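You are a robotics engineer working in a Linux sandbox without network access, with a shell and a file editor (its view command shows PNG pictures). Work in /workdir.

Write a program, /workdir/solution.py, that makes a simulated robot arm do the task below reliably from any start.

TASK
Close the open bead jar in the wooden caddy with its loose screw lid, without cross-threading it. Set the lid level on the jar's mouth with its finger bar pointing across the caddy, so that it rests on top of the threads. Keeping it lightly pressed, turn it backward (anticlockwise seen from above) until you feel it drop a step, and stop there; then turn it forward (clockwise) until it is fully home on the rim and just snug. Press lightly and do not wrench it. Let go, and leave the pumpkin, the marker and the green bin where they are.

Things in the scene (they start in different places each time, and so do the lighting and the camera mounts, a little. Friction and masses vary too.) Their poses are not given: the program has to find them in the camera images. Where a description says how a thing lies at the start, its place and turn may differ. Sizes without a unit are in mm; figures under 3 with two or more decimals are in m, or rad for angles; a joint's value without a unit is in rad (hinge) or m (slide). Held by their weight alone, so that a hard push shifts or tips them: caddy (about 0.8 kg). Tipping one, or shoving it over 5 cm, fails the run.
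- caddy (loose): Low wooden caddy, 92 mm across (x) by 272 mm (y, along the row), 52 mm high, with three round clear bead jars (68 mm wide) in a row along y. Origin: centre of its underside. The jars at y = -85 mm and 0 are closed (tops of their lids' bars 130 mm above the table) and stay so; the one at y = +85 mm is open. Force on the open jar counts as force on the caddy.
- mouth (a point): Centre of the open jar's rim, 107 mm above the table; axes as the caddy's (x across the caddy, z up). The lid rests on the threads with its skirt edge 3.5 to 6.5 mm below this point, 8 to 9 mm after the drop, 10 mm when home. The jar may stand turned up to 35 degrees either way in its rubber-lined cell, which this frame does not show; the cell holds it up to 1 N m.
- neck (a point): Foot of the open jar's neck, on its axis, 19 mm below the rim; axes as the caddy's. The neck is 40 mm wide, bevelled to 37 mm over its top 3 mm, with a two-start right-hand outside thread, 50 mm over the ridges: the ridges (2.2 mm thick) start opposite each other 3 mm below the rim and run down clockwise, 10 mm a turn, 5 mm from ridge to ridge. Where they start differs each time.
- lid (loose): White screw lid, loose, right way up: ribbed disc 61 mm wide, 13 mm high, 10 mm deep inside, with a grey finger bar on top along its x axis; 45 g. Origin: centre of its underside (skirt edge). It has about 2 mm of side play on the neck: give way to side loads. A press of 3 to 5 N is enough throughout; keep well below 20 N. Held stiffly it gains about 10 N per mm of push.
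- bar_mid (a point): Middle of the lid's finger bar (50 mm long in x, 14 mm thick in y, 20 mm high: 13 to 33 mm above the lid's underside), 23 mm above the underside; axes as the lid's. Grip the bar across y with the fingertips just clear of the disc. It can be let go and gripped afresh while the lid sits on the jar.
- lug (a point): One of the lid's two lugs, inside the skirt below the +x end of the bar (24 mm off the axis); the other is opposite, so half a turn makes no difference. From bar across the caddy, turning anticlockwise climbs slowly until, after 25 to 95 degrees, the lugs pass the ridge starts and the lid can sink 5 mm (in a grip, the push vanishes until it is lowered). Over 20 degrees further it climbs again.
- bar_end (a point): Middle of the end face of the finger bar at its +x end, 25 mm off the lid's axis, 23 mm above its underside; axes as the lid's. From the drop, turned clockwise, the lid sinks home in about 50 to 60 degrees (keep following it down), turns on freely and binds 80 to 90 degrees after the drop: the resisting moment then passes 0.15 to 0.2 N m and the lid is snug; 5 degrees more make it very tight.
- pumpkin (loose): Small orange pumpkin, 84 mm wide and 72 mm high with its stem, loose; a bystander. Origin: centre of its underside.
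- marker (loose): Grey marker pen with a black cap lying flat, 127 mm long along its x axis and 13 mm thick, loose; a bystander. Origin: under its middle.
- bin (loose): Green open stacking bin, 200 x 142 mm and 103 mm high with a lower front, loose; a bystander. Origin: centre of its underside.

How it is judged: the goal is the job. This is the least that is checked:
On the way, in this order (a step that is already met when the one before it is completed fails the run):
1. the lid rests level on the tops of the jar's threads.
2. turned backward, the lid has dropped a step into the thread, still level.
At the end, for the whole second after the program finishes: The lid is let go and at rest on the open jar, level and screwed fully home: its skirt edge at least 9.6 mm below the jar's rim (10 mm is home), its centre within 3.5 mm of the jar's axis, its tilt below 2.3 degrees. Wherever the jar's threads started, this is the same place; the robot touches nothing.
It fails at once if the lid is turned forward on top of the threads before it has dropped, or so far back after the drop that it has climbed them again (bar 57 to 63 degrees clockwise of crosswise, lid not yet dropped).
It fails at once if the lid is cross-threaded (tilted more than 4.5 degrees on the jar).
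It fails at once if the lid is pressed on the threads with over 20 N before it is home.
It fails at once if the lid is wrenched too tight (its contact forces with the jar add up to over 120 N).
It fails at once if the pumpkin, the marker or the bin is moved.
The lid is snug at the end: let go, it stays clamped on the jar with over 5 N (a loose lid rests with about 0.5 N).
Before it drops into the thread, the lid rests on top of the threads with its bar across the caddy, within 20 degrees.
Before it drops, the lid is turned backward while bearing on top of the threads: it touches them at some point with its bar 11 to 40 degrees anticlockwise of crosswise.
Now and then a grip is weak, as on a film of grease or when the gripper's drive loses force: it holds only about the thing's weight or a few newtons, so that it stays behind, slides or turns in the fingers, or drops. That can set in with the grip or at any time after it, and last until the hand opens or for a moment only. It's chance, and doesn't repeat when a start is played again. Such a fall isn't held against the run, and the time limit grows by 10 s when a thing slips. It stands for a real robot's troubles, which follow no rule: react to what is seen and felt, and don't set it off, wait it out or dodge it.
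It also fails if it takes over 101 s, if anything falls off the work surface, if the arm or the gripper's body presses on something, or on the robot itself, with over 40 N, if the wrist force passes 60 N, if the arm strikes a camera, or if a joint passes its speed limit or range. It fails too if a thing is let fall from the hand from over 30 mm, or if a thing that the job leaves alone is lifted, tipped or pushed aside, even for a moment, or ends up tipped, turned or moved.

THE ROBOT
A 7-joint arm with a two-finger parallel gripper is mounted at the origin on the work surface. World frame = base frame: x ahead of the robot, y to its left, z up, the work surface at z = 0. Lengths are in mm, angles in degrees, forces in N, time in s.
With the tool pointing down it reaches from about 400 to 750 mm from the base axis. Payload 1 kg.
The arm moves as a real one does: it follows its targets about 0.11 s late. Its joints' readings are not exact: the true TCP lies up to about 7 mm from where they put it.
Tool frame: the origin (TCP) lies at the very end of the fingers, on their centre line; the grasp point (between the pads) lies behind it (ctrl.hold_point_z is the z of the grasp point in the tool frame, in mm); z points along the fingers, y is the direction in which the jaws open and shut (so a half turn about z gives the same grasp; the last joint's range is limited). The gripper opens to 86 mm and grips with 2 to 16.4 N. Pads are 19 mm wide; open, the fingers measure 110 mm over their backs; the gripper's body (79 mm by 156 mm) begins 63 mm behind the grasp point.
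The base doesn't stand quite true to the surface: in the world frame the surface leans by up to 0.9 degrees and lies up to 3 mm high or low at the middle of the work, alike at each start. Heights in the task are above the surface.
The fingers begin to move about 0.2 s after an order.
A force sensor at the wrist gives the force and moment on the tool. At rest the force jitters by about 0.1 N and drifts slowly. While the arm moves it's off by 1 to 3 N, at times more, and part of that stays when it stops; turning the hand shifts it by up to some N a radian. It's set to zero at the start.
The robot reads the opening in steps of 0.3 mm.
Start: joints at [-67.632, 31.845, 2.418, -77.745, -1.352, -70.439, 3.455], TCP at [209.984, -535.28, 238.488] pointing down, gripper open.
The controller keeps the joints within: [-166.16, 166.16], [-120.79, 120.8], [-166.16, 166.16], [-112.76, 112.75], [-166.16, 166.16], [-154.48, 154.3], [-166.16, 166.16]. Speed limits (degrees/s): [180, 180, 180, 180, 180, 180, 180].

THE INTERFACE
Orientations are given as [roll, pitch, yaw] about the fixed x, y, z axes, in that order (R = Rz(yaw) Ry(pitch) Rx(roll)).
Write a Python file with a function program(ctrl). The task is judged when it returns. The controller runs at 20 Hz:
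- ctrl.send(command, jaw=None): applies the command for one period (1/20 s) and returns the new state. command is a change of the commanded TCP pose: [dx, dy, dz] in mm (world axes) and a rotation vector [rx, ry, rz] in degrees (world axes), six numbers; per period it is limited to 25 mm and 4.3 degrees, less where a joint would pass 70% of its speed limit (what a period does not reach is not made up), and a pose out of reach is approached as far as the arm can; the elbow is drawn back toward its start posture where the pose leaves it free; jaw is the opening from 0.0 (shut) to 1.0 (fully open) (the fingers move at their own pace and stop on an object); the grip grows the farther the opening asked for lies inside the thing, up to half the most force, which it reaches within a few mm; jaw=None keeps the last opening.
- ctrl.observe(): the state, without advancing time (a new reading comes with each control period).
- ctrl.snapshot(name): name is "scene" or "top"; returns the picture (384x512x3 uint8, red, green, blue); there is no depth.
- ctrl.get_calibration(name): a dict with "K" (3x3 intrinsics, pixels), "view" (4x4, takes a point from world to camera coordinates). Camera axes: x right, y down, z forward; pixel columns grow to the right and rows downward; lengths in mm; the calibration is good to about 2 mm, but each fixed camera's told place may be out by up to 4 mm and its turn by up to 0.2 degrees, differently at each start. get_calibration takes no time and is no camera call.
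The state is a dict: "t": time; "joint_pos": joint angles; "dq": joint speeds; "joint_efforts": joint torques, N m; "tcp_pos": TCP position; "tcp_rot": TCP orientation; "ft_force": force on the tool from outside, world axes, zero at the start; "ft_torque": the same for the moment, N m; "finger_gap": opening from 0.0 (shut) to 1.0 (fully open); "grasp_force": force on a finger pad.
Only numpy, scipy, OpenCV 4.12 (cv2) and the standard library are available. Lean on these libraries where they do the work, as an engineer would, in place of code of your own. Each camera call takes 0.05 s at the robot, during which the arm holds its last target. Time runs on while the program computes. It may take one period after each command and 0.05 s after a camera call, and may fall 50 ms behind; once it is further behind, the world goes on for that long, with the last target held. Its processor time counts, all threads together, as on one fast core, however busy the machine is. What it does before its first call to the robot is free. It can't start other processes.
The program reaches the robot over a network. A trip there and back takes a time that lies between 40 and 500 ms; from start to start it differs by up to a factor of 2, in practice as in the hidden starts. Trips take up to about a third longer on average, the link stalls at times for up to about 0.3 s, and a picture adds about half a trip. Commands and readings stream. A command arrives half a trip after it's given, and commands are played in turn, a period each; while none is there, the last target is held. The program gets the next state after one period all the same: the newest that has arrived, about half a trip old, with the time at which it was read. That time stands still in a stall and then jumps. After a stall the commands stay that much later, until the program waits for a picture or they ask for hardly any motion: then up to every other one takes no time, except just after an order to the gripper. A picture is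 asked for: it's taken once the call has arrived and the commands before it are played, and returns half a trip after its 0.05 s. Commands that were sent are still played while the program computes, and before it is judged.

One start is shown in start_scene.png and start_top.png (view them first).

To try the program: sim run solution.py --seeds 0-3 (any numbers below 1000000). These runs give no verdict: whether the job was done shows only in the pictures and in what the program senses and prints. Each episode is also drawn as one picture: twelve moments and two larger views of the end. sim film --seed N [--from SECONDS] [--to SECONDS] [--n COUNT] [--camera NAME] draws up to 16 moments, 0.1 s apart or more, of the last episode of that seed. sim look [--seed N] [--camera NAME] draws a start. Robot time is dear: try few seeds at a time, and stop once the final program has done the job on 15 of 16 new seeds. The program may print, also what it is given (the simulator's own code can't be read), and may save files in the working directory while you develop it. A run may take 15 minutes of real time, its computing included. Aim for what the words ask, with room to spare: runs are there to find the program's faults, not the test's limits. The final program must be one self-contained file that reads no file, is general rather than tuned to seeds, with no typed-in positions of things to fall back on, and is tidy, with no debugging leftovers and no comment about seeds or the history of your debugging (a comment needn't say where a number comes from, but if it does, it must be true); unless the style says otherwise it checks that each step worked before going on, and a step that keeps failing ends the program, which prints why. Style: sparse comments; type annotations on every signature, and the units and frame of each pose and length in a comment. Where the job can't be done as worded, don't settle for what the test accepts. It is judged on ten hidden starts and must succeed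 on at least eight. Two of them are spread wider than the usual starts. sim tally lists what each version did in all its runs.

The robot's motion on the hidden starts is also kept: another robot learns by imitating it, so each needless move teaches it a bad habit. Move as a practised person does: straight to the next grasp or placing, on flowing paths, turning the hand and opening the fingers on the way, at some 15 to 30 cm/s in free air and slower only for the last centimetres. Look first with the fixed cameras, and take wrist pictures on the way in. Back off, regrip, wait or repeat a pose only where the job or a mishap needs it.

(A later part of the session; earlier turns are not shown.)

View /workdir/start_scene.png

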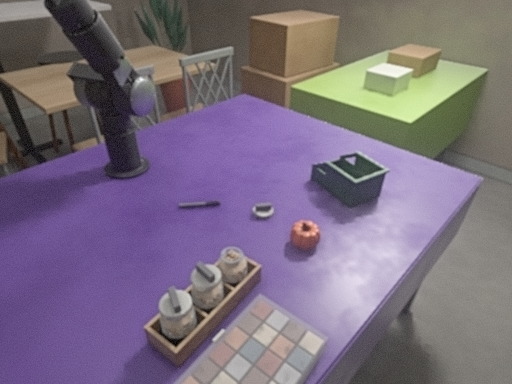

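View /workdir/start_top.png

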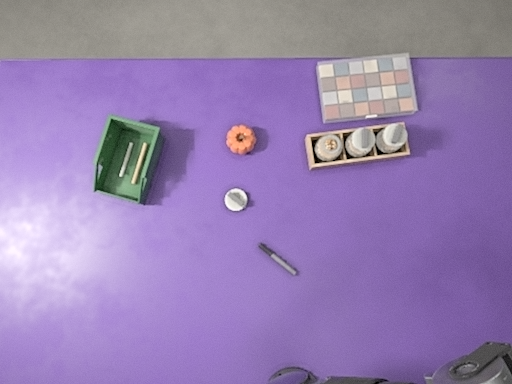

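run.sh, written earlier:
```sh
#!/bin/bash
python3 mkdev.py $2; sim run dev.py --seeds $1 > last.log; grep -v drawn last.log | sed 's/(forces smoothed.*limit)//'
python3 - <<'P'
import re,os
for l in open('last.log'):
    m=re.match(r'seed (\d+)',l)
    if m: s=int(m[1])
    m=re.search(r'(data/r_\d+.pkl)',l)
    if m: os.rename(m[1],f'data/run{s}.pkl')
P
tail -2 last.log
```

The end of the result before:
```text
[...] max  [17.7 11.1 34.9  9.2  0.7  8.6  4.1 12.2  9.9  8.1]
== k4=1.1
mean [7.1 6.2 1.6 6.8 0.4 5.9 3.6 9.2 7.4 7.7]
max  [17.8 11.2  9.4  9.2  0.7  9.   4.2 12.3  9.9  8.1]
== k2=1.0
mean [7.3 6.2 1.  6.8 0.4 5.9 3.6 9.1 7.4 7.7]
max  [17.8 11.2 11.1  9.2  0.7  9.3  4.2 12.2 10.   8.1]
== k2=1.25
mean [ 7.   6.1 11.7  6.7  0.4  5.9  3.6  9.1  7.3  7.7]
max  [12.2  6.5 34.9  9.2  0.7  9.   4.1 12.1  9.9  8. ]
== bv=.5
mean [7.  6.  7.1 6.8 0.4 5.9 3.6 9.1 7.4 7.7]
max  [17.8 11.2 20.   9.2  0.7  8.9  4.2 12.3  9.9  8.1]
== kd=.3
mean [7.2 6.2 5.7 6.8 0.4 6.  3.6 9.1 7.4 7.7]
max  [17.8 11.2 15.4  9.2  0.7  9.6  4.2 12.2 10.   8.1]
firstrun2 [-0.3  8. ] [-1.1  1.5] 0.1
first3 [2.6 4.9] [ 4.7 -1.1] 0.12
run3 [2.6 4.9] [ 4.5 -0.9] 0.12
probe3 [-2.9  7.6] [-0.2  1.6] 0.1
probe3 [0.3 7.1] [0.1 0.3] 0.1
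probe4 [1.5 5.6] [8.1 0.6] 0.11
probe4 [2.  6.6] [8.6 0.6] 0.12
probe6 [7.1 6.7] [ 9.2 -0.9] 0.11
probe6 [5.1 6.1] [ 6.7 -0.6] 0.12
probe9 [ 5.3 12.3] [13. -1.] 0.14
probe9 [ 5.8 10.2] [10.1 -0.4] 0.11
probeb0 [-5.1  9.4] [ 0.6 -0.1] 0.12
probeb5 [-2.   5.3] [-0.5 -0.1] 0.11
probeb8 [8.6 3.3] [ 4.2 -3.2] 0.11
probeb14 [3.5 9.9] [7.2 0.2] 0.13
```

```bash
cd /workdir && cat solution.py; cat run.sh mkdev.py pl.py
```

```bash
cd /workdir && sim tally; wc solution.py
```

```text
"""Close the open bead jar: fetch the lid, rest it on the threads, turn it back until it drops, screw it snug.

Units: mm, degrees, N, N m, s. Positions are in the world (base) frame unless a comment says otherwise.
A pose is [x, y, z, yaw] of an upright thing's origin, or of the TCP with the hand pointing down.
"""
from __future__ import annotations

from dataclasses import dataclass, replace
from itertools import count
from typing import Any, Callable

import cv2
import numpy as np
from scipy.interpolate import BPoly
from scipy.spatial.transform import Rotation

Array = np.ndarray
Faces = list[tuple[str, Array]]  # (colour group, world corners in mm), far ones first

# The work surface's plane, z = TABLE . [x, y, 1] in mm, triangulated with the two cameras.
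TABLE = np.array([0.014, -0.002, -7.0])

# Sizes in mm, each in its own thing's frame.
JAR_SPACING = 85.0
RIM_HEIGHT = 107.0
DISC_TOP = 13.0
BAR_WIDTH = 14.0
THREAD_RISE = 10.0 / 360.0  # mm per degree

# Overhead search map: world x, y of its first cell and its cell size in mm, then its size in cells.
MAP_ORIGIN = np.array([250.0, -480.0])
MAP_STEP = 3.0
MAP_SIZE = (200, 340)
SUPERSAMPLE = 4

PERIOD = 0.05  # s
START = np.array([209.984, -535.28, 238.488, -68.58])  # the commanded TCP pose at the start
FULL_GAP = 86.0  # mm between the pads
OPEN_GAP = 36.0  # mm
CRUISE = 290.0  # mm/s
TURN_RATE = 70.0  # degrees/s in free air
ACCELERATION = 600.0  # mm/s^2
HOVER = 34.0  # mm from the rim up to the carried lid
THREAD_RATE = 13.0  # degrees/s on the jar
BACK_LIMIT = 110.0  # degrees anticlockwise of crosswise
BEARING = 1.2  # N, the push that tells of contact
SNUG = 0.13  # N m on top of the running friction

# The arm, measured on its own logs. It truly stands this far anticlockwise (degrees) and outward (mm) of its reading.
READING_ERROR = (0.7, -2.0)
SHOULDER = np.array([0.0, 0.0, 282.2])  # a point on the shoulder's axis, world mm
UPPER_ARM = np.array([0.0, 94.3, 453.1])  # from there to the elbow's axis, mm in the upper arm's frame
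JOINT_FRICTION = np.array([10.7, 3.1])  # N m: shoulder, elbow
JOINT_GAIN = np.array([45.0, 19.0])  # N m per degree
JOINT_SETTLE = 0.33  # s, the servos' integral time


import os
K=dict(k2=1.12,k4=.8,kd=.7,b0=.1,t0=5,bv=.8,bm=1.);K.update(eval('dict('+os.environ.get('K','')+')'))
class Failure(Exception):
    """A step did not work."""


class Lost(Failure):
    """The lid is not in the fingers."""


class Askew(Failure):
    """The lid is still in the fingers, but has to be gripped afresh."""


def spin(xy: Array, yaw: float) -> Array:
    """Turn points (..., 2) anticlockwise by yaw degrees."""
    c, s = np.cos(np.radians(yaw)), np.sin(np.radians(yaw))
    return np.asarray(xy, float) @ np.array([[c, s], [-s, c]])


def on_table(xy: Array, yaw: float) -> Array:
    """World pose of a thing that stands at world xy (mm)."""
    return np.array([xy[0], xy[1], TABLE @ [xy[0], xy[1], 1.0], yaw])


def carried(pose: Array, local: Array) -> Array:
    """World points (mm) of points (..., 3) given in the frame of a pose, which leans as the surface does."""
    local = np.asarray(local, float)
    xy = spin(local[..., :2], pose[3])
    z = local[..., 2:]
    return pose[:3] + np.concatenate([xy - z * TABLE[:2], z + (xy @ TABLE[:2])[..., None]], axis=-1)


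def raised(pose: Array, height: float) -> Array:
    """The world pose moved by height (mm) along the surface's normal."""
    return np.r_[carried(pose, [0.0, 0.0, height]), pose[3]]


def as_read(pose: Array) -> Array:
    """What the arm reads (world mm) with its TCP truly at this world pose, heights aside."""
    xy = spin(pose[:2], -READING_ERROR[0])
    return np.r_[xy * (1 - READING_ERROR[1] / np.linalg.norm(xy)), pose[2:]]


# ---------------------------------------------------------------- shapes
# Outlines are anticlockwise x, y corners in mm, in the frame of the thing they belong to; eye is a camera in world mm.

def rectangle(half_x: float, half_y: float, y: float = 0.0) -> Array:
    return np.array([[half_x, y + half_y], [-half_x, y + half_y], [-half_x, y - half_y], [half_x, y - half_y]])


def octagon(half_x: float, half_y: float, cut: float) -> Array:
    half = np.array([[half_x, half_y - cut], [half_x - cut, half_y], [cut - half_x, half_y], [-half_x, half_y - cut]])
    return np.r_[half, -half]


def circle(radius: float, y: float = 0.0) -> Array:
    angle = np.linspace(0.0, 2 * np.pi, 24, endpoint=False)
    return np.c_[radius * np.cos(angle), y + radius * np.sin(angle)]


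def level(pose: Array, outline: Array, z: float) -> Array:
    return carried(pose, np.c_[outline, np.full(len(outline), z)])


def prism(eye: Array, name: str, pose: Array, outline: Array, z0: float, z1: float,
          top: Array | None = None) -> Faces:
    """Faces seen from eye (world mm) of an outline raised from z0 to z1 (mm, frame of the pose)."""
    low, high = level(pose, outline, z0), level(pose, outline if top is None else top, z1)
    after = np.roll(np.arange(len(outline)), -1)
    facing = ((eye - low) * np.cross(low[after] - low, high - low)).sum(1) > 0
    sides = np.stack([low, low[after], high[after], high], 1)
    return [(f"{name} {i * 8 // len(outline)}", sides[i]) for i in np.flatnonzero(facing)] + [(name, high)]


def lid_faces(eye: Array, pose: Array, name: str = "lid") -> Faces:
    return (prism(eye, name, pose, circle(30.5), 0.0, DISC_TOP)
            + prism(eye, name + " bar", pose, rectangle(25.0, BAR_WIDTH / 2), DISC_TOP, 33.0))


def disc_faces(eye: Array, pose: Array) -> Faces:
    """The lid's disc with its top in sectors, as the hand shades it unevenly."""
    outline = circle(30.5)
    sectors = [np.r_[outline[np.arange(k, k + 4) % 24], [[0.0, 0.0]]] for k in range(0, 24, 3)]
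    return (prism(eye, "side", pose, outline, 0.0, DISC_TOP)[:-1]
            + [(f"top {k}", level(pose, sector, DISC_TOP)) for k, sector in enumerate(sectors)])


def caddy_faces(eye: Array, pose: Array, bar_yaws: list[float]) -> Faces:
    """The caddy with its jars; bar_yaws are the world yaws of the two closed jars' bars."""
    faces = prism(eye, "wood", pose, rectangle(45.5, 135.5), 0.0, 52.0)
    faces += [("cell", level(pose, rectangle(37.2, half, y), 52.0))
              for half, y in ((40.8, -86.3), (39.5, 0.0), (40.8, 86.3))]
    rows = JAR_SPACING * np.array([-1.0, 0.0, 1.0])
    for k in np.argsort([-np.linalg.norm(carried(pose, [0.0, y, 0.0]) - eye) for y in rows]):
        y = rows[k]
        faces += prism(eye, "jar", pose, circle(34.0, y), 52.0, 76.0)
        faces += prism(eye, "shoulder", pose, circle(34.0, y), 76.0, 88.0, circle(22.0, y))
        if k == 2:
            faces += prism(eye, "neck", pose, circle(24.0, y), 88.0, 104.0)
            faces += [("rim", level(pose, circle(19.0, y), RIM_HEIGHT)),
                      ("beads", level(pose, circle(15.0, y), RIM_HEIGHT))]
        else:
            faces += lid_faces(eye, np.r_[carried(pose, [0.0, y, 97.0]), bar_yaws[k]], f"lid{k}")
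    return faces


def hand_faces(eye: Array, pose: Array) -> Faces:
    """The gripper's body and the foot of the wrist, for a TCP pose."""
    return (prism(eye, "body", pose, octagon(17.5, 73.0, 6.5), 92.0, 160.0, octagon(20.0, 74.0, 7.0))
            + prism(eye, "flange", pose, circle(23.0), 160.0, 185.0))


def unmodelled_faces(eye: Array, pose: Array) -> Faces:
    """The room taken by the hand's bracket and by the fingers shut on the bar, for a TCP pose."""
    bracket = np.r_[carried(pose, [-42.0, 0.0, 0.0]), pose[3]]
    return (prism(eye, "", bracket, rectangle(15.0, 11.0), 72.0, 100.0)
            + prism(eye, "", pose, rectangle(10.0, 30.0), 84.0, 92.0)
            + prism(eye, "", pose, rectangle(9.0, 12.0), 2.0, 90.0, rectangle(11.0, 28.0)))


# ---------------------------------------------------------------- vision

class View:
    """One picture with its camera's calibration."""

    def __init__(self, image: Array, calibration: dict[str, Any]) -> None:
        view = np.asarray(calibration["view"], float)
        self.image = image
        self.matrix = np.asarray(calibration["K"], float) @ view[:3]
        self.eye = np.linalg.inv(view)[:3, 3]  # world mm

    def project(self, points: Array) -> Array:
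        pixels = points @ self.matrix[:, :3].T + self.matrix[:, 3]
        return pixels[..., :2] / pixels[..., 2:]

    def overhead(self, height: float) -> Array:
        """The picture laid on the search map at a height (mm) above the surface."""
        to_xy = np.array([[MAP_STEP, 0, MAP_ORIGIN[0]], [0, MAP_STEP, MAP_ORIGIN[1]], [0, 0, 1]])
        to_world = np.array([[1, 0, 0], [0, 1, 0], TABLE + [0, 0, height], [0, 0, 1]]) @ to_xy
        return cv2.warpPerspective(self.image, self.matrix @ to_world, MAP_SIZE, borderMode=cv2.BORDER_REPLICATE,
                                   flags=cv2.INTER_LINEAR | cv2.WARP_INVERSE_MAP).astype(np.float32)


def detail(image: Array) -> Array:
    """Take out smooth shading."""
    return image - cv2.GaussianBlur(image, (0, 0), 2.5)


class Matcher:
    """Fits a drawing of a shape to a picture. Each face group's colour is solved for, so lighting hardly matters."""

    BLURS = ((0.85, slice(0, 1)), (2.1, slice(1, 3)))  # the cameras' blur in pixels: brightness, colour

    def __init__(self, view: View, shape: Callable[[Array, Array], Faces], pose: Array,
                 backdrop: Array | None = None, ignore: Faces | None = None) -> None:
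        self.view, self.shape = view, shape
        pixels = view.project(np.vstack([face for _, face in shape(view.eye, pose)]))
        self.corner = np.floor(pixels.min(0)) - 10
        self.size = tuple(int(n) for n in np.ceil(pixels.max(0)) + 11 - self.corner)
        self.groups: dict[str, int] = {}
        self.picture = self._crop(view.image)
        self.backdrop = np.zeros_like(self.picture)
        if backdrop is not None:
            self.backdrop = self._crop(backdrop)
            self.backdrop -= self.backdrop.mean((0, 1))
        self.keep = np.float32(self._shrink(np.float32(self._draw(ignore or []) > 0)) < 0.1)
        self.score = 0.0  # share of the picture's detail that the fit explains

    def _crop(self, image: Array) -> Array:
        patch = cv2.getRectSubPix(image, self.size, tuple(self.corner + (np.array(self.size) - 1) / 2))
        return cv2.cvtColor(patch, cv2.COLOR_RGB2YCrCb).astype(np.float32)

    def _shrink(self, image: Array) -> Array:
        return cv2.resize(image, self.size, interpolation=cv2.INTER_AREA)

    def _draw(self, faces: Faces) -> Array:
        labels = np.zeros((self.size[1] * SUPERSAMPLE, self.size[0] * SUPERSAMPLE), np.uint8)
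        for name, face in faces:
            corners = (self.view.project(face) - self.corner + 0.5) * SUPERSAMPLE - 0.5
            cv2.fillConvexPoly(labels, np.int32(np.round(corners * 16)),
                               self.groups.setdefault(name, len(self.groups) + 1), cv2.LINE_8, 4)
        return labels

    def _layers(self, pose: Array) -> tuple[Array, Array]:
        """The groups in sight (0, the background, first) and how much of each pixel they cover."""
        labels = self._draw(self.shape(self.view.eye, pose))
        groups = np.flatnonzero(cv2.calcHist([labels], [0], None, [256], [0, 256]))
        cover = [self._shrink(cv2.compare(labels, int(k), cv2.CMP_EQ)) for k in groups]
        return groups, np.float32(np.stack(cover, -1)) / 255

    def _bases(self, cover: Array) -> list[tuple[Array, Array, slice]]:
        """For brightness and for colour: the groups' drawings, the backdrop's share, and the channels."""
        bases = []
        for blur, channels in self.BLURS:
            soft = cv2.GaussianBlur(cover, (0, 0), blur)
            behind = detail(soft[..., :1] * self.backdrop).reshape(-1, 3)[:, channels]
            bases.append((detail(soft).reshape(-1, cover.shape[2]), behind, channels))
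        return bases

    def _near(self, cover: Array) -> Array:
        return (cv2.dilate(np.float32(cover[..., 0] < 0.9), np.ones((5, 5))) * self.keep).reshape(-1, 1)

    @staticmethod
    def _solve(basis: Array, target: Array, weight: Array) -> Array:
        weighted = (basis * weight).T
        return np.linalg.solve(weighted @ basis + 1e-2 * np.eye(basis.shape[1]), weighted @ target).astype(np.float32)

    def search(self, pose: Array, reach: int) -> tuple[float, Array]:
        """Slide the drawing by up to reach pixels; give the most detail explained, and that world pose."""
        _, cover = self._layers(pose)
        near = self._near(cover)
        rows = np.flatnonzero(near)
        shifts = np.array([(du, dv) for dv in range(-reach, reach + 1) for du in range(-reach, reach + 1)])
        moved = np.clip(rows[:, None] + shifts @ [1, self.size[0]], 0, len(near) - 1)
        picture = detail(self.picture).reshape(-1, 3)
        behind = detail(self.backdrop).reshape(-1, 3)
        outside = cv2.GaussianBlur(cover[..., 0], (0, 0), 1.0).reshape(-1, 1)[rows]
        gain = np.zeros(len(shifts))
        for basis, _, channels in self._bases(cover):
            for channel in range(3)[channels]:
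                seen, old = picture[:, channel][moved], behind[:, channel][moved]
                target = seen - outside * old
                rest = target - basis[rows] @ self._solve(basis[rows], target, near[rows])
                gain += ((seen - old) ** 2 - rest ** 2).sum(0)
        middle = np.vstack([face for _, face in self.shape(self.view.eye, pose)]).mean(0)
        per_mm = (self.view.project(middle + np.eye(3)[:2]) - self.view.project(middle)).T
        return float(gain.max()), pose + np.r_[np.linalg.solve(per_mm, shifts[gain.argmax()]), 0.0, 0.0]

    def refine(self, pose: Array, yaw_step: float = 0.0) -> Array:
        """Robust Gauss-Newton on x and y, and on yaw if a trial step (degrees) is given for it."""
        steps = np.diag([1.5, 1.5, 0.0, yaw_step])[[0, 1, 3] if yaw_step else [0, 1]]
        picture = detail(self.picture).reshape(-1, 3)
        trust, slopes = np.ones((len(picture), 1), np.float32), None
        for _ in range(10):
            groups, cover = self._layers(pose)
            near = self._near(cover)
            palette, rest = np.zeros((256, 1, 3), np.float32), picture.copy()
            for basis, behind, channels in self._bases(cover):
                colours = self._solve(basis, picture[:, channels] - behind, near * trust)
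                palette[groups, 0, channels] = colours
                rest[:, channels] -= behind + basis @ colours
            error = (rest ** 2).sum(1, keepdims=True)
            trust = 1 / (1 + error / 12.0 ** 2)
            self.score = 1 - float((near * error).sum() / ((near * picture ** 2).sum() + 1e-6))
            if slopes is None:
                slopes = np.stack([self._paint(pose + s, palette) - self._paint(pose - s, palette) for s in steps], 1)
                slopes /= 2
            move = self._solve(slopes, rest.ravel(), np.repeat(near * trust, 3)[:, None])
            pose = pose + np.clip(1.3 * move, -2, 2) @ steps
< truncated lines 308-655 >
...st("the fingertips did not find the lid's disc")
    disc = arm.pose[2]
    arm.take_up_friction(rising=True)
    arm.step(np.r_[arm.target[:2], disc + 1.0, arm.target[3]])
    if disc - expected > 10.0:
        raise Lost("the fingers met something above the lid's disc")
    arm.opening = 0.0
    arm.hold(2.0, lambda: arm.empty or (arm.gap < BAR_WIDTH + 1.0 and arm.state["grasp_force"] > 1.0))
    if abs(arm.gap - BAR_WIDTH) > 2.0:
        raise Lost(f"the fingers shut to {arm.gap:.1f} mm, not on the bar")
    grasp = Grasp(arm.pose, disc)
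    arm.hold(0.15, lambda: arm.feeble == 0)
    return grasp


def check_held(arm: Arm) -> None:
    if arm.empty:
        raise Lost("the lid has left the fingers")


def carry(arm: Arm, grasp: Grasp, seen: Survey, wary: bool) -> Screwing:
    """Take the lid to just over the jar and line it up in the scene camera; if wary, mind how it shows in the hand."""
    def watch() -> None:
        check_held(arm)
        if arm.feeble:
            raise Askew("the grip gave way, so the lid may have slid")

    reach = DISC_TOP + grasp.clearance
    height_error = grasp.disc - DISC_TOP - seen.lid[2]  # how much too high the arm reads, mm
    rim = seen.mouth[2] + height_error + reach
    hover = raised(as_read(np.r_[seen.mouth[:2], rim, seen.mouth[3]]), HOVER)
    above = raised(arm.target, hover[2] - arm.target[2] + 5.0)
    arm.sweep(above, above, hover, watch=watch)
    arm.hold(0.3)
    arm.make_up_shortfall()
    scene = arm.look("scene")
    hand = arm.pose
    if arm.empty:
        return Screwing(arm, raised(hand, rim - hand[2]), 0.0, rim - grasp.clearance)
    true_hand = hand + seen.mouth - as_read(seen.mouth) - [0.0, 0.0, height_error, 0.0]
    lid, (along, across) = sight_held_lid(scene, seen.backdrop, true_hand, reach)
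    if wary and abs(across) > 4.5:
        raise Askew("the lid has slid in the fingers")
    landing = raised(hand, rim - hand[2])
    landing[:2] += (seen.mouth_in_scene - raised(lid, rim - hand[2]))[:2]
    return Screwing(arm, np.r_[landing[:3], hover[3]], 0.9 * along, rim - grasp.clearance)


def put_back(arm: Arm, grasp: Grasp) -> None:
    """Stand the lid where it was taken from and open the fingers."""
    far = np.linalg.norm((arm.target - grasp.pose)[:2]) > 40.0
    height = 170.0 if far else max(22.0, arm.target[2] - grasp.pose[2])
    over = raised(grasp.pose, height)
    up = raised(arm.target, over[2] - arm.target[2])
    arm.sweep(up, up, over, over, raised(grasp.pose, 22.0), end_speed=30.0, watch=lambda: check_held(arm))
    arm.tare()
    arm.feel_down(grasp.pose[2] + 6.0, lambda: arm.wrench()[2] > 2.5 or arm.empty)
    check_held(arm)
    arm.take_up_friction(rising=True)
    arm.step(np.r_[arm.target[:2], arm.pose[2] + 1.0, arm.target[3]])
    arm.open()


def find_again(arm: Arm, seen: Survey) -> Survey:
    """Look for a lost lid where it lay; failing that, move out of the cameras' way and survey afresh."""
    arm.opening = OPEN_GAP
    if arm.target[2] < 90.0:
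        arm.sweep(raised(arm.target, 90.0 - arm.target[2]))
    old = Matcher(arm.look("scene"), lid_faces, seen.lid_in_scene)
    lid = old.refine(old.search(seen.lid_in_scene, 3)[1], yaw_step=5.0)
    if old.score > 0.65:
        return replace(seen, lid=seen.lid + lid - seen.lid_in_scene, lid_in_scene=lid)
    up = raised(arm.target, START[2] - arm.target[2])
    arm.sweep(up, up, np.r_[START[:3], arm.target[3] - 30.0])
    return survey(arm.look("top"), arm.look("scene"))


# ---------------------------------------------------------------- on the jar

class Screwing:
    """The gripped lid over and on the jar: turned about its own axis, giving way to side loads.

    Depths are of the skirt's edge below the rim (mm); angles are of the bar, anticlockwise of crosswise (degrees).
    """

    def __init__(self, arm: Arm, landing: Array, along: float, disc_at_rim: float) -> None:
        """landing is the TCP's pose with the lid centred at depth 0; the lid's axis lies along mm down the bar."""
        self.arm = arm
        self.rim, self.crosswise = landing[2:]
        self.disc_at_rim = disc_at_rim  # TCP z (mm, as read) with the fingertips on the disc at depth 0
        self.offset = np.array([along, 0.0])
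        self.axis = landing[:2] + spin(self.offset, self.crosswise)  # world xy (mm, as read)
        self.speed = 0.0  # degrees/s
        self.regrips = 0

    @property
    def depth(self) -> float:
        return self.rim - self.arm.pose[2]

    @property
    def angle(self) -> float:
        return self.arm.pose[3] - self.crosswise

    @property
    def commanded_angle(self) -> float:
        return self.arm.target[3] - self.crosswise

    @property
    def track(self) -> float:
        """The depth at which the ridge under the lid crosses angle 0."""
        return self.depth + THREAD_RISE * self.angle

    def _pose(self, depth: float, yaw: float) -> Array:
        return np.r_[self.axis - spin(self.offset, yaw), self.rim - depth, yaw]

    def _step(self, depth: float, speed: float = 0.0) -> None:
        """Command a depth and a turning speed (degrees/s) for one period."""
        side = self.arm.wrench(4)[:2]
        size = np.linalg.norm(side) + 1e-9
        self.axis += side / size * np.clip(0.8 * (size - 1.2), 0.0, 3.0) * PERIOD
        self.speed = self.speed + np.clip(speed - self.speed, -2.0, 2.0) if speed else 0.0
        self.arm.step(self._pose(depth, self.arm.target[3] + self.speed * PERIOD))

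    def _sink(self, speed: float) -> None:
        """One period of lowering at speed mm/s, unless the link has stalled."""
        self._step(self.rim - self.arm.target[2] + speed * PERIOD * (self.arm.stale < 2))

    def _lower(self) -> None:
        """Lower the lid until it bears."""
        while self.arm.wrench()[2] < BEARING:
            if self.arm.empty:
                self._regrip()
            if self.depth > 12.5:
                raise Askew("the lid met no thread")
            self._sink(3.0)

    def _settle(self) -> None:
        """After a stop, renew a weak grip and bring the lid to bear again."""
        if self.arm.weak:
            self._regrip()
        if self.arm.wrench()[2] < BEARING:
            self.arm.take_up_friction(rising=False)
            self._lower()

    def _regrip(self) -> None:
        """Let go of the lid on the jar and take it afresh, which also tells its true depth."""
        self.regrips += 1
        if self.regrips > 4:
            raise Failure("the grip keeps failing")
        print("The grip is weak: gripping the lid afresh on the jar.")
        self.speed = 0.0
        self.arm.take_up_friction(rising=True)
        self.arm.open()
        self.rim = self.disc_at_rim + grip_bar(self.arm, self.disc_at_rim - 2.0).clearance
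        self.arm.hold(0.15)

    def set_down(self) -> None:
        """Rest the lid on top of the threads, bar crosswise; if it perches higher, try a little along the bar."""
        arm, aim, perch = self.arm, self.axis.copy(), 0.0
        try:
            check_held(arm)
            near = self._pose(-5.0, self.crosswise)
            arm.sweep(raised(near, 10.0), near, end_speed=15.0, watch=lambda: check_held(arm))
            for _ in range(8):
                self._sink(8.0)
            arm.tare()
        except Lost:
            self._regrip()
        for shift in (2.5, -2.5, None):
            self._lower()
            if self.depth > 3.0 or (self.depth > 1.5 and abs(self.depth - perch) < 0.4):
                return
            perch = self.depth
            arm.take_up_friction(rising=True)
            arm.sweep(self._pose(perch - 4.0, self.crosswise))
            if shift is not None:
                self.axis = aim + spin([shift, 0.0], self.crosswise)
                arm.sweep(self._pose(perch - 4.0, self.crosswise))
                arm.hold(0.5)
        raise Askew("the lid does not go down onto the threads")

    def _ride_back(self, limit: float) -> float:
        """Turn anticlockwise, lightly pressed, until the lid sinks away; give the angle at which it last bore.

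        The rate is steady so that no joint reverses. A bite of a few tenths of a mm makes about 5 N.
        """
        arm = self.arm
        track, edge, bite = self.track, self.angle, K['b0']
        arm.take_up_friction(rising=True)
        for tick in count():
            force, below = arm.wrench()[2], self.track - track
            if force > 2.0:
                track, edge = track + 0.15 * below, self.angle
            vanished = force < BEARING and (below > 0.5 or (tick > 20 and arm.wrench(7)[2] > 3.0))
            if vanished or arm.weak or self.commanded_angle >= limit:
                break
            if tick > K['t0']:
                bite += PERIOD * np.interp(force, [1.5, 4.0, 6.5, 12.0], [K['bv'], 0.0, 0.0, -1.5])
                bite = np.clip(bite, 0.2 if force < 4.0 else -4.0, K['bm'])
            self._step(track - THREAD_RISE * self.commanded_angle + bite, THREAD_RATE)
        return edge

    def turn_back(self) -> float:
        """Turn anticlockwise until the lid has dropped a step; give the angle at which it did."""
        top = self.track
        for _ in range(8):
            edge = self._ride_back(BACK_LIMIT)
            for _ in range(12 if self.commanded_angle >= BACK_LIMIT else 0):
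                self._sink(0.0)
            self._settle()
            sunk = self.track - top
            if self.angle > 15.0 and (sunk > 4.0 or (sunk > 2.8 and self.depth > 7.3)):
                print(f"The lid dropped {sunk:.1f} mm after {edge:.0f} degrees.")
                return edge
            if self.commanded_angle >= BACK_LIMIT:
                break
        raise Askew("the lid did not drop into the thread")

    def _run_forward(self, drop: float) -> None:
        """Turn clockwise, following the lid down, until it binds; drop is the angle at which it fell in."""
        arm = self.arm
        depth, running = self.depth + 0.4, [arm.wrench(6)[3]]
        while drop - self.angle < 112.0:
            if arm.weak:
                self._settle()
                depth = self.depth + 0.4
            depth += PERIOD * np.interp(arm.wrench()[2], [-3.0, 1.0, 3.5, 6.0, 12.0], [2.0, 0.8, 0.0, 0.0, -1.5])
            depth -= THREAD_RISE * self.speed * PERIOD * (drop - self.commanded_angle < 54.0)
            self._step(depth, -THREAD_RATE)
            moment = arm.wrench()[3] - np.median(running[-50:])
            if moment < 0.05:
                running.append(arm.wrench()[3])
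            # On a slippery table the caddy turns before the full moment is reached, so ask for less once overdue.
            if moment > np.interp(drop - self.angle, [95.0, 105.0], [SNUG, 0.07]):
                return
        raise Failure("the lid does not bind")

    def screw_home(self, drop: float) -> None:
        """Screw the lid snug, backing off if it catches early; drop is the angle at which it fell in."""
        for _ in range(3):
            self._run_forward(drop)
            if drop - self.angle > 62.0 or self.depth > 9.5:
                print(f"The lid is snug {drop - self.angle:.0f} degrees on, {self.depth:.1f} mm below the rim.")
                return
            self.speed = 0.0
            self._ride_back(drop + 8.0)
            self._settle()
        raise Failure("the lid keeps binding before it is home")


def start_lid(arm: Arm) -> tuple[Screwing, float]:
    """Fetch the lid and start it in the thread; give it with the angle at which it dropped (degrees)."""
    seen = survey(arm.look("top"), arm.look("scene"))
    approach(arm, seen)
    for attempt in range(4):
        try:
            grasp = grip_bar(arm, seen.lid[2] + DISC_TOP)
            try:
                lid = carry(arm, grasp, seen, wary=attempt < 2)
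                lid.set_down()
                return lid, lid.turn_back()
            except Askew as why:
                print(f"Putting the lid back: {why}.")
                put_back(arm, grasp)
        except Lost as why:
            print(f"Looking for the lid: {why}.")
            seen = find_again(arm, seen)
            approach(arm, seen)
    raise Failure("the lid could not be started in the thread")


def let_go(arm: Arm) -> None:
    arm.take_up_friction(rising=True)
    arm.open()
    arm.sweep(raised(arm.target, 60.0))


def program(ctrl: Any) -> None:
    arm = Arm(ctrl)
    try:
        lid, drop = start_lid(arm)
        lid.screw_home(drop)
        let_go(arm)
    except Failure as why:
        print(f"Stopped: {why}.")
#!/bin/bash
python3 mkdev.py $2; sim run dev.py --seeds $1 > last.log; grep -v drawn last.log | uniq | cut -c1-200 | head -150 | sed 's/(forces smoothed.*limit)//'
python3 - <<'P'
import re,os
for l in open('last.log'):
    m=re.match(r'seed (\d+)',l)
    if m: s=int(m[1])
    m=re.search(r'(data/r_\d+.pkl)',l)
    if m: os.rename(m[1],f'data/run{s}.pkl')
P
tail -2 last.log
import sys
s=open('solution.py').read()
s+='''

_program=program
def program(ctrl):
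    import pickle,time,sys,traceback
    np.set_printoptions(precision=2,suppress=True)
    log=[];pics=[];cal={n:ctrl.get_calibration(n) for n in ('top','scene')}
    def tag():
        f=sys._getframe(2)
        while f.f_code.co_name in ('step','hold','_step','_press','look','_give','_advance'): f=f.f_back
        return f.f_code.co_name
    class Px:
        observe=staticmethod(ctrl.observe); get_calibration=staticmethod(ctrl.get_calibration)
        def send(s,c,j=None):
            st=ctrl.send(c,j); a=sys._getframe(1).f_locals['self']
            log.append(dict(st,cp=a.target[:3].copy(),cy=a.target[3],jaw=j,tag=tag(),w=a.wrench(1) if a.wrenches else np.zeros(4))); return st
        def snapshot(s,n):
            im=ctrl.snapshot(n); pics.append(dict(name=n,im=im,s=ctrl.observe())); return im
    try: _program(Px())
    except Exception: traceback.print_exc(file=sys.stdout)
    f=f'data/r_{time.time_ns()}.pkl'; print(f); pickle.dump(dict(log=log,pics=pics,cal=cal),open(f,'wb'))
'''
if len(sys.argv)>1: s+=open(sys.argv[1]).read()
open('dev.py','w').write(s)
import pickle,glob,sys,numpy as np
from plot import plot
d=pickle.load(open(f'data/run{sys.argv[1]}.pkl','rb')); A=d['log']
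t0=float(sys.argv[2]) if len(sys.argv)>2 else next(l['t'] for l in A if l['tag']=='set_down')
t1=float(sys.argv[3]) if len(sys.argv)>3 else max(l['t'] for l in A if l['tag']!='sweep')
L=[l for l in A if t0<l['t']<t1]; g=lambda k:np.array([l[k] for l in L])
M=[(l['t'],l['tag']) for a,l in zip(L,L[1:]) if a['tag']!=l['tag']]; z0=g('cp')[:,2].min()
plot(f'pics/p{sys.argv[1]}.png',g('t'),[('z',np.clip(np.c_[g('tcp_pos')[:,2],g('cp')[:,2]],0,z0+16)),('xy',np.clip(np.c_[g('tcp_pos')[:,:2],g('cp')[:,:2]]-np.tile(g('cp')[5,:2],2),-12,12)),('yaw',np.c_[g('tcp_rot')[:,2],g('cy')]),('Fz',g('w')[:,2]),('Fxy',g('w')[:,:2]),('Mxy',g('ft_torque')[:,:2]-g('ft_torque')[:8,:2].mean(0)),('Mz',g('w')[:,3]),('gap,grip',np.c_[np.clip(g('finger_gap')*86,0,18),g('grasp_force')]),('tau2',g('joint_efforts')[:,1])],W=1300,H=115,marks=M)
```

```text
version 1, grab.py: 1 runs, on seeds 0; peak wrist force 0 N, highest fall 0 mm, largest shift of a thing to be left alone 0 mm
version 2, grab.py: 16 runs, on seeds 0-15; peak wrist force 0 N, highest fall 0 mm, largest shift of a thing to be left alone 0 mm
version 3, ex1.py: 2 runs, on seeds 0-1; peak wrist force 1 N, highest fall 0 mm, largest shift of a thing to be left alone 0 mm
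version 4, ex2.py: 2 runs, on seeds 2-3; peak wrist force 18 N, highest fall 0 mm, largest shift of a thing to be left alone 0 mm
version 5, dev.py: 2 runs, on seeds 2-3; peak wrist force 16 N, highest fall 0 mm, largest shift of a thing to be left alone 0 mm
version 6, dev.py: 2 runs, on seeds 3,14; peak wrist force 8 N, highest fall 0 mm, largest shift of a thing to be left alone 0 mm
version 7, dev.py: 4 runs, on seeds 3-4,6,9; peak wrist force 9 N, highest fall 0 mm, largest shift of a thing to be left alone 0 mm
version 8, dev.py: 2 runs, on seeds 3,6; peak wrist force 13 N, highest fall 0 mm, largest shift of a thing to be left alone 0 mm
version 9, dev.py: 1 runs, on seeds 14; peak wrist force 6 N, highest fall 0 mm, largest shift of a thing to be left alone 0 mm
version 10, dev.py: 4 runs, on seeds 0,5,8,14; peak wrist force 11 N, highest fall 0 mm, largest shift of a thing to be left alone 0 mm
The program as it stands hasn't run.
  939  5518 44667 solution.py
```

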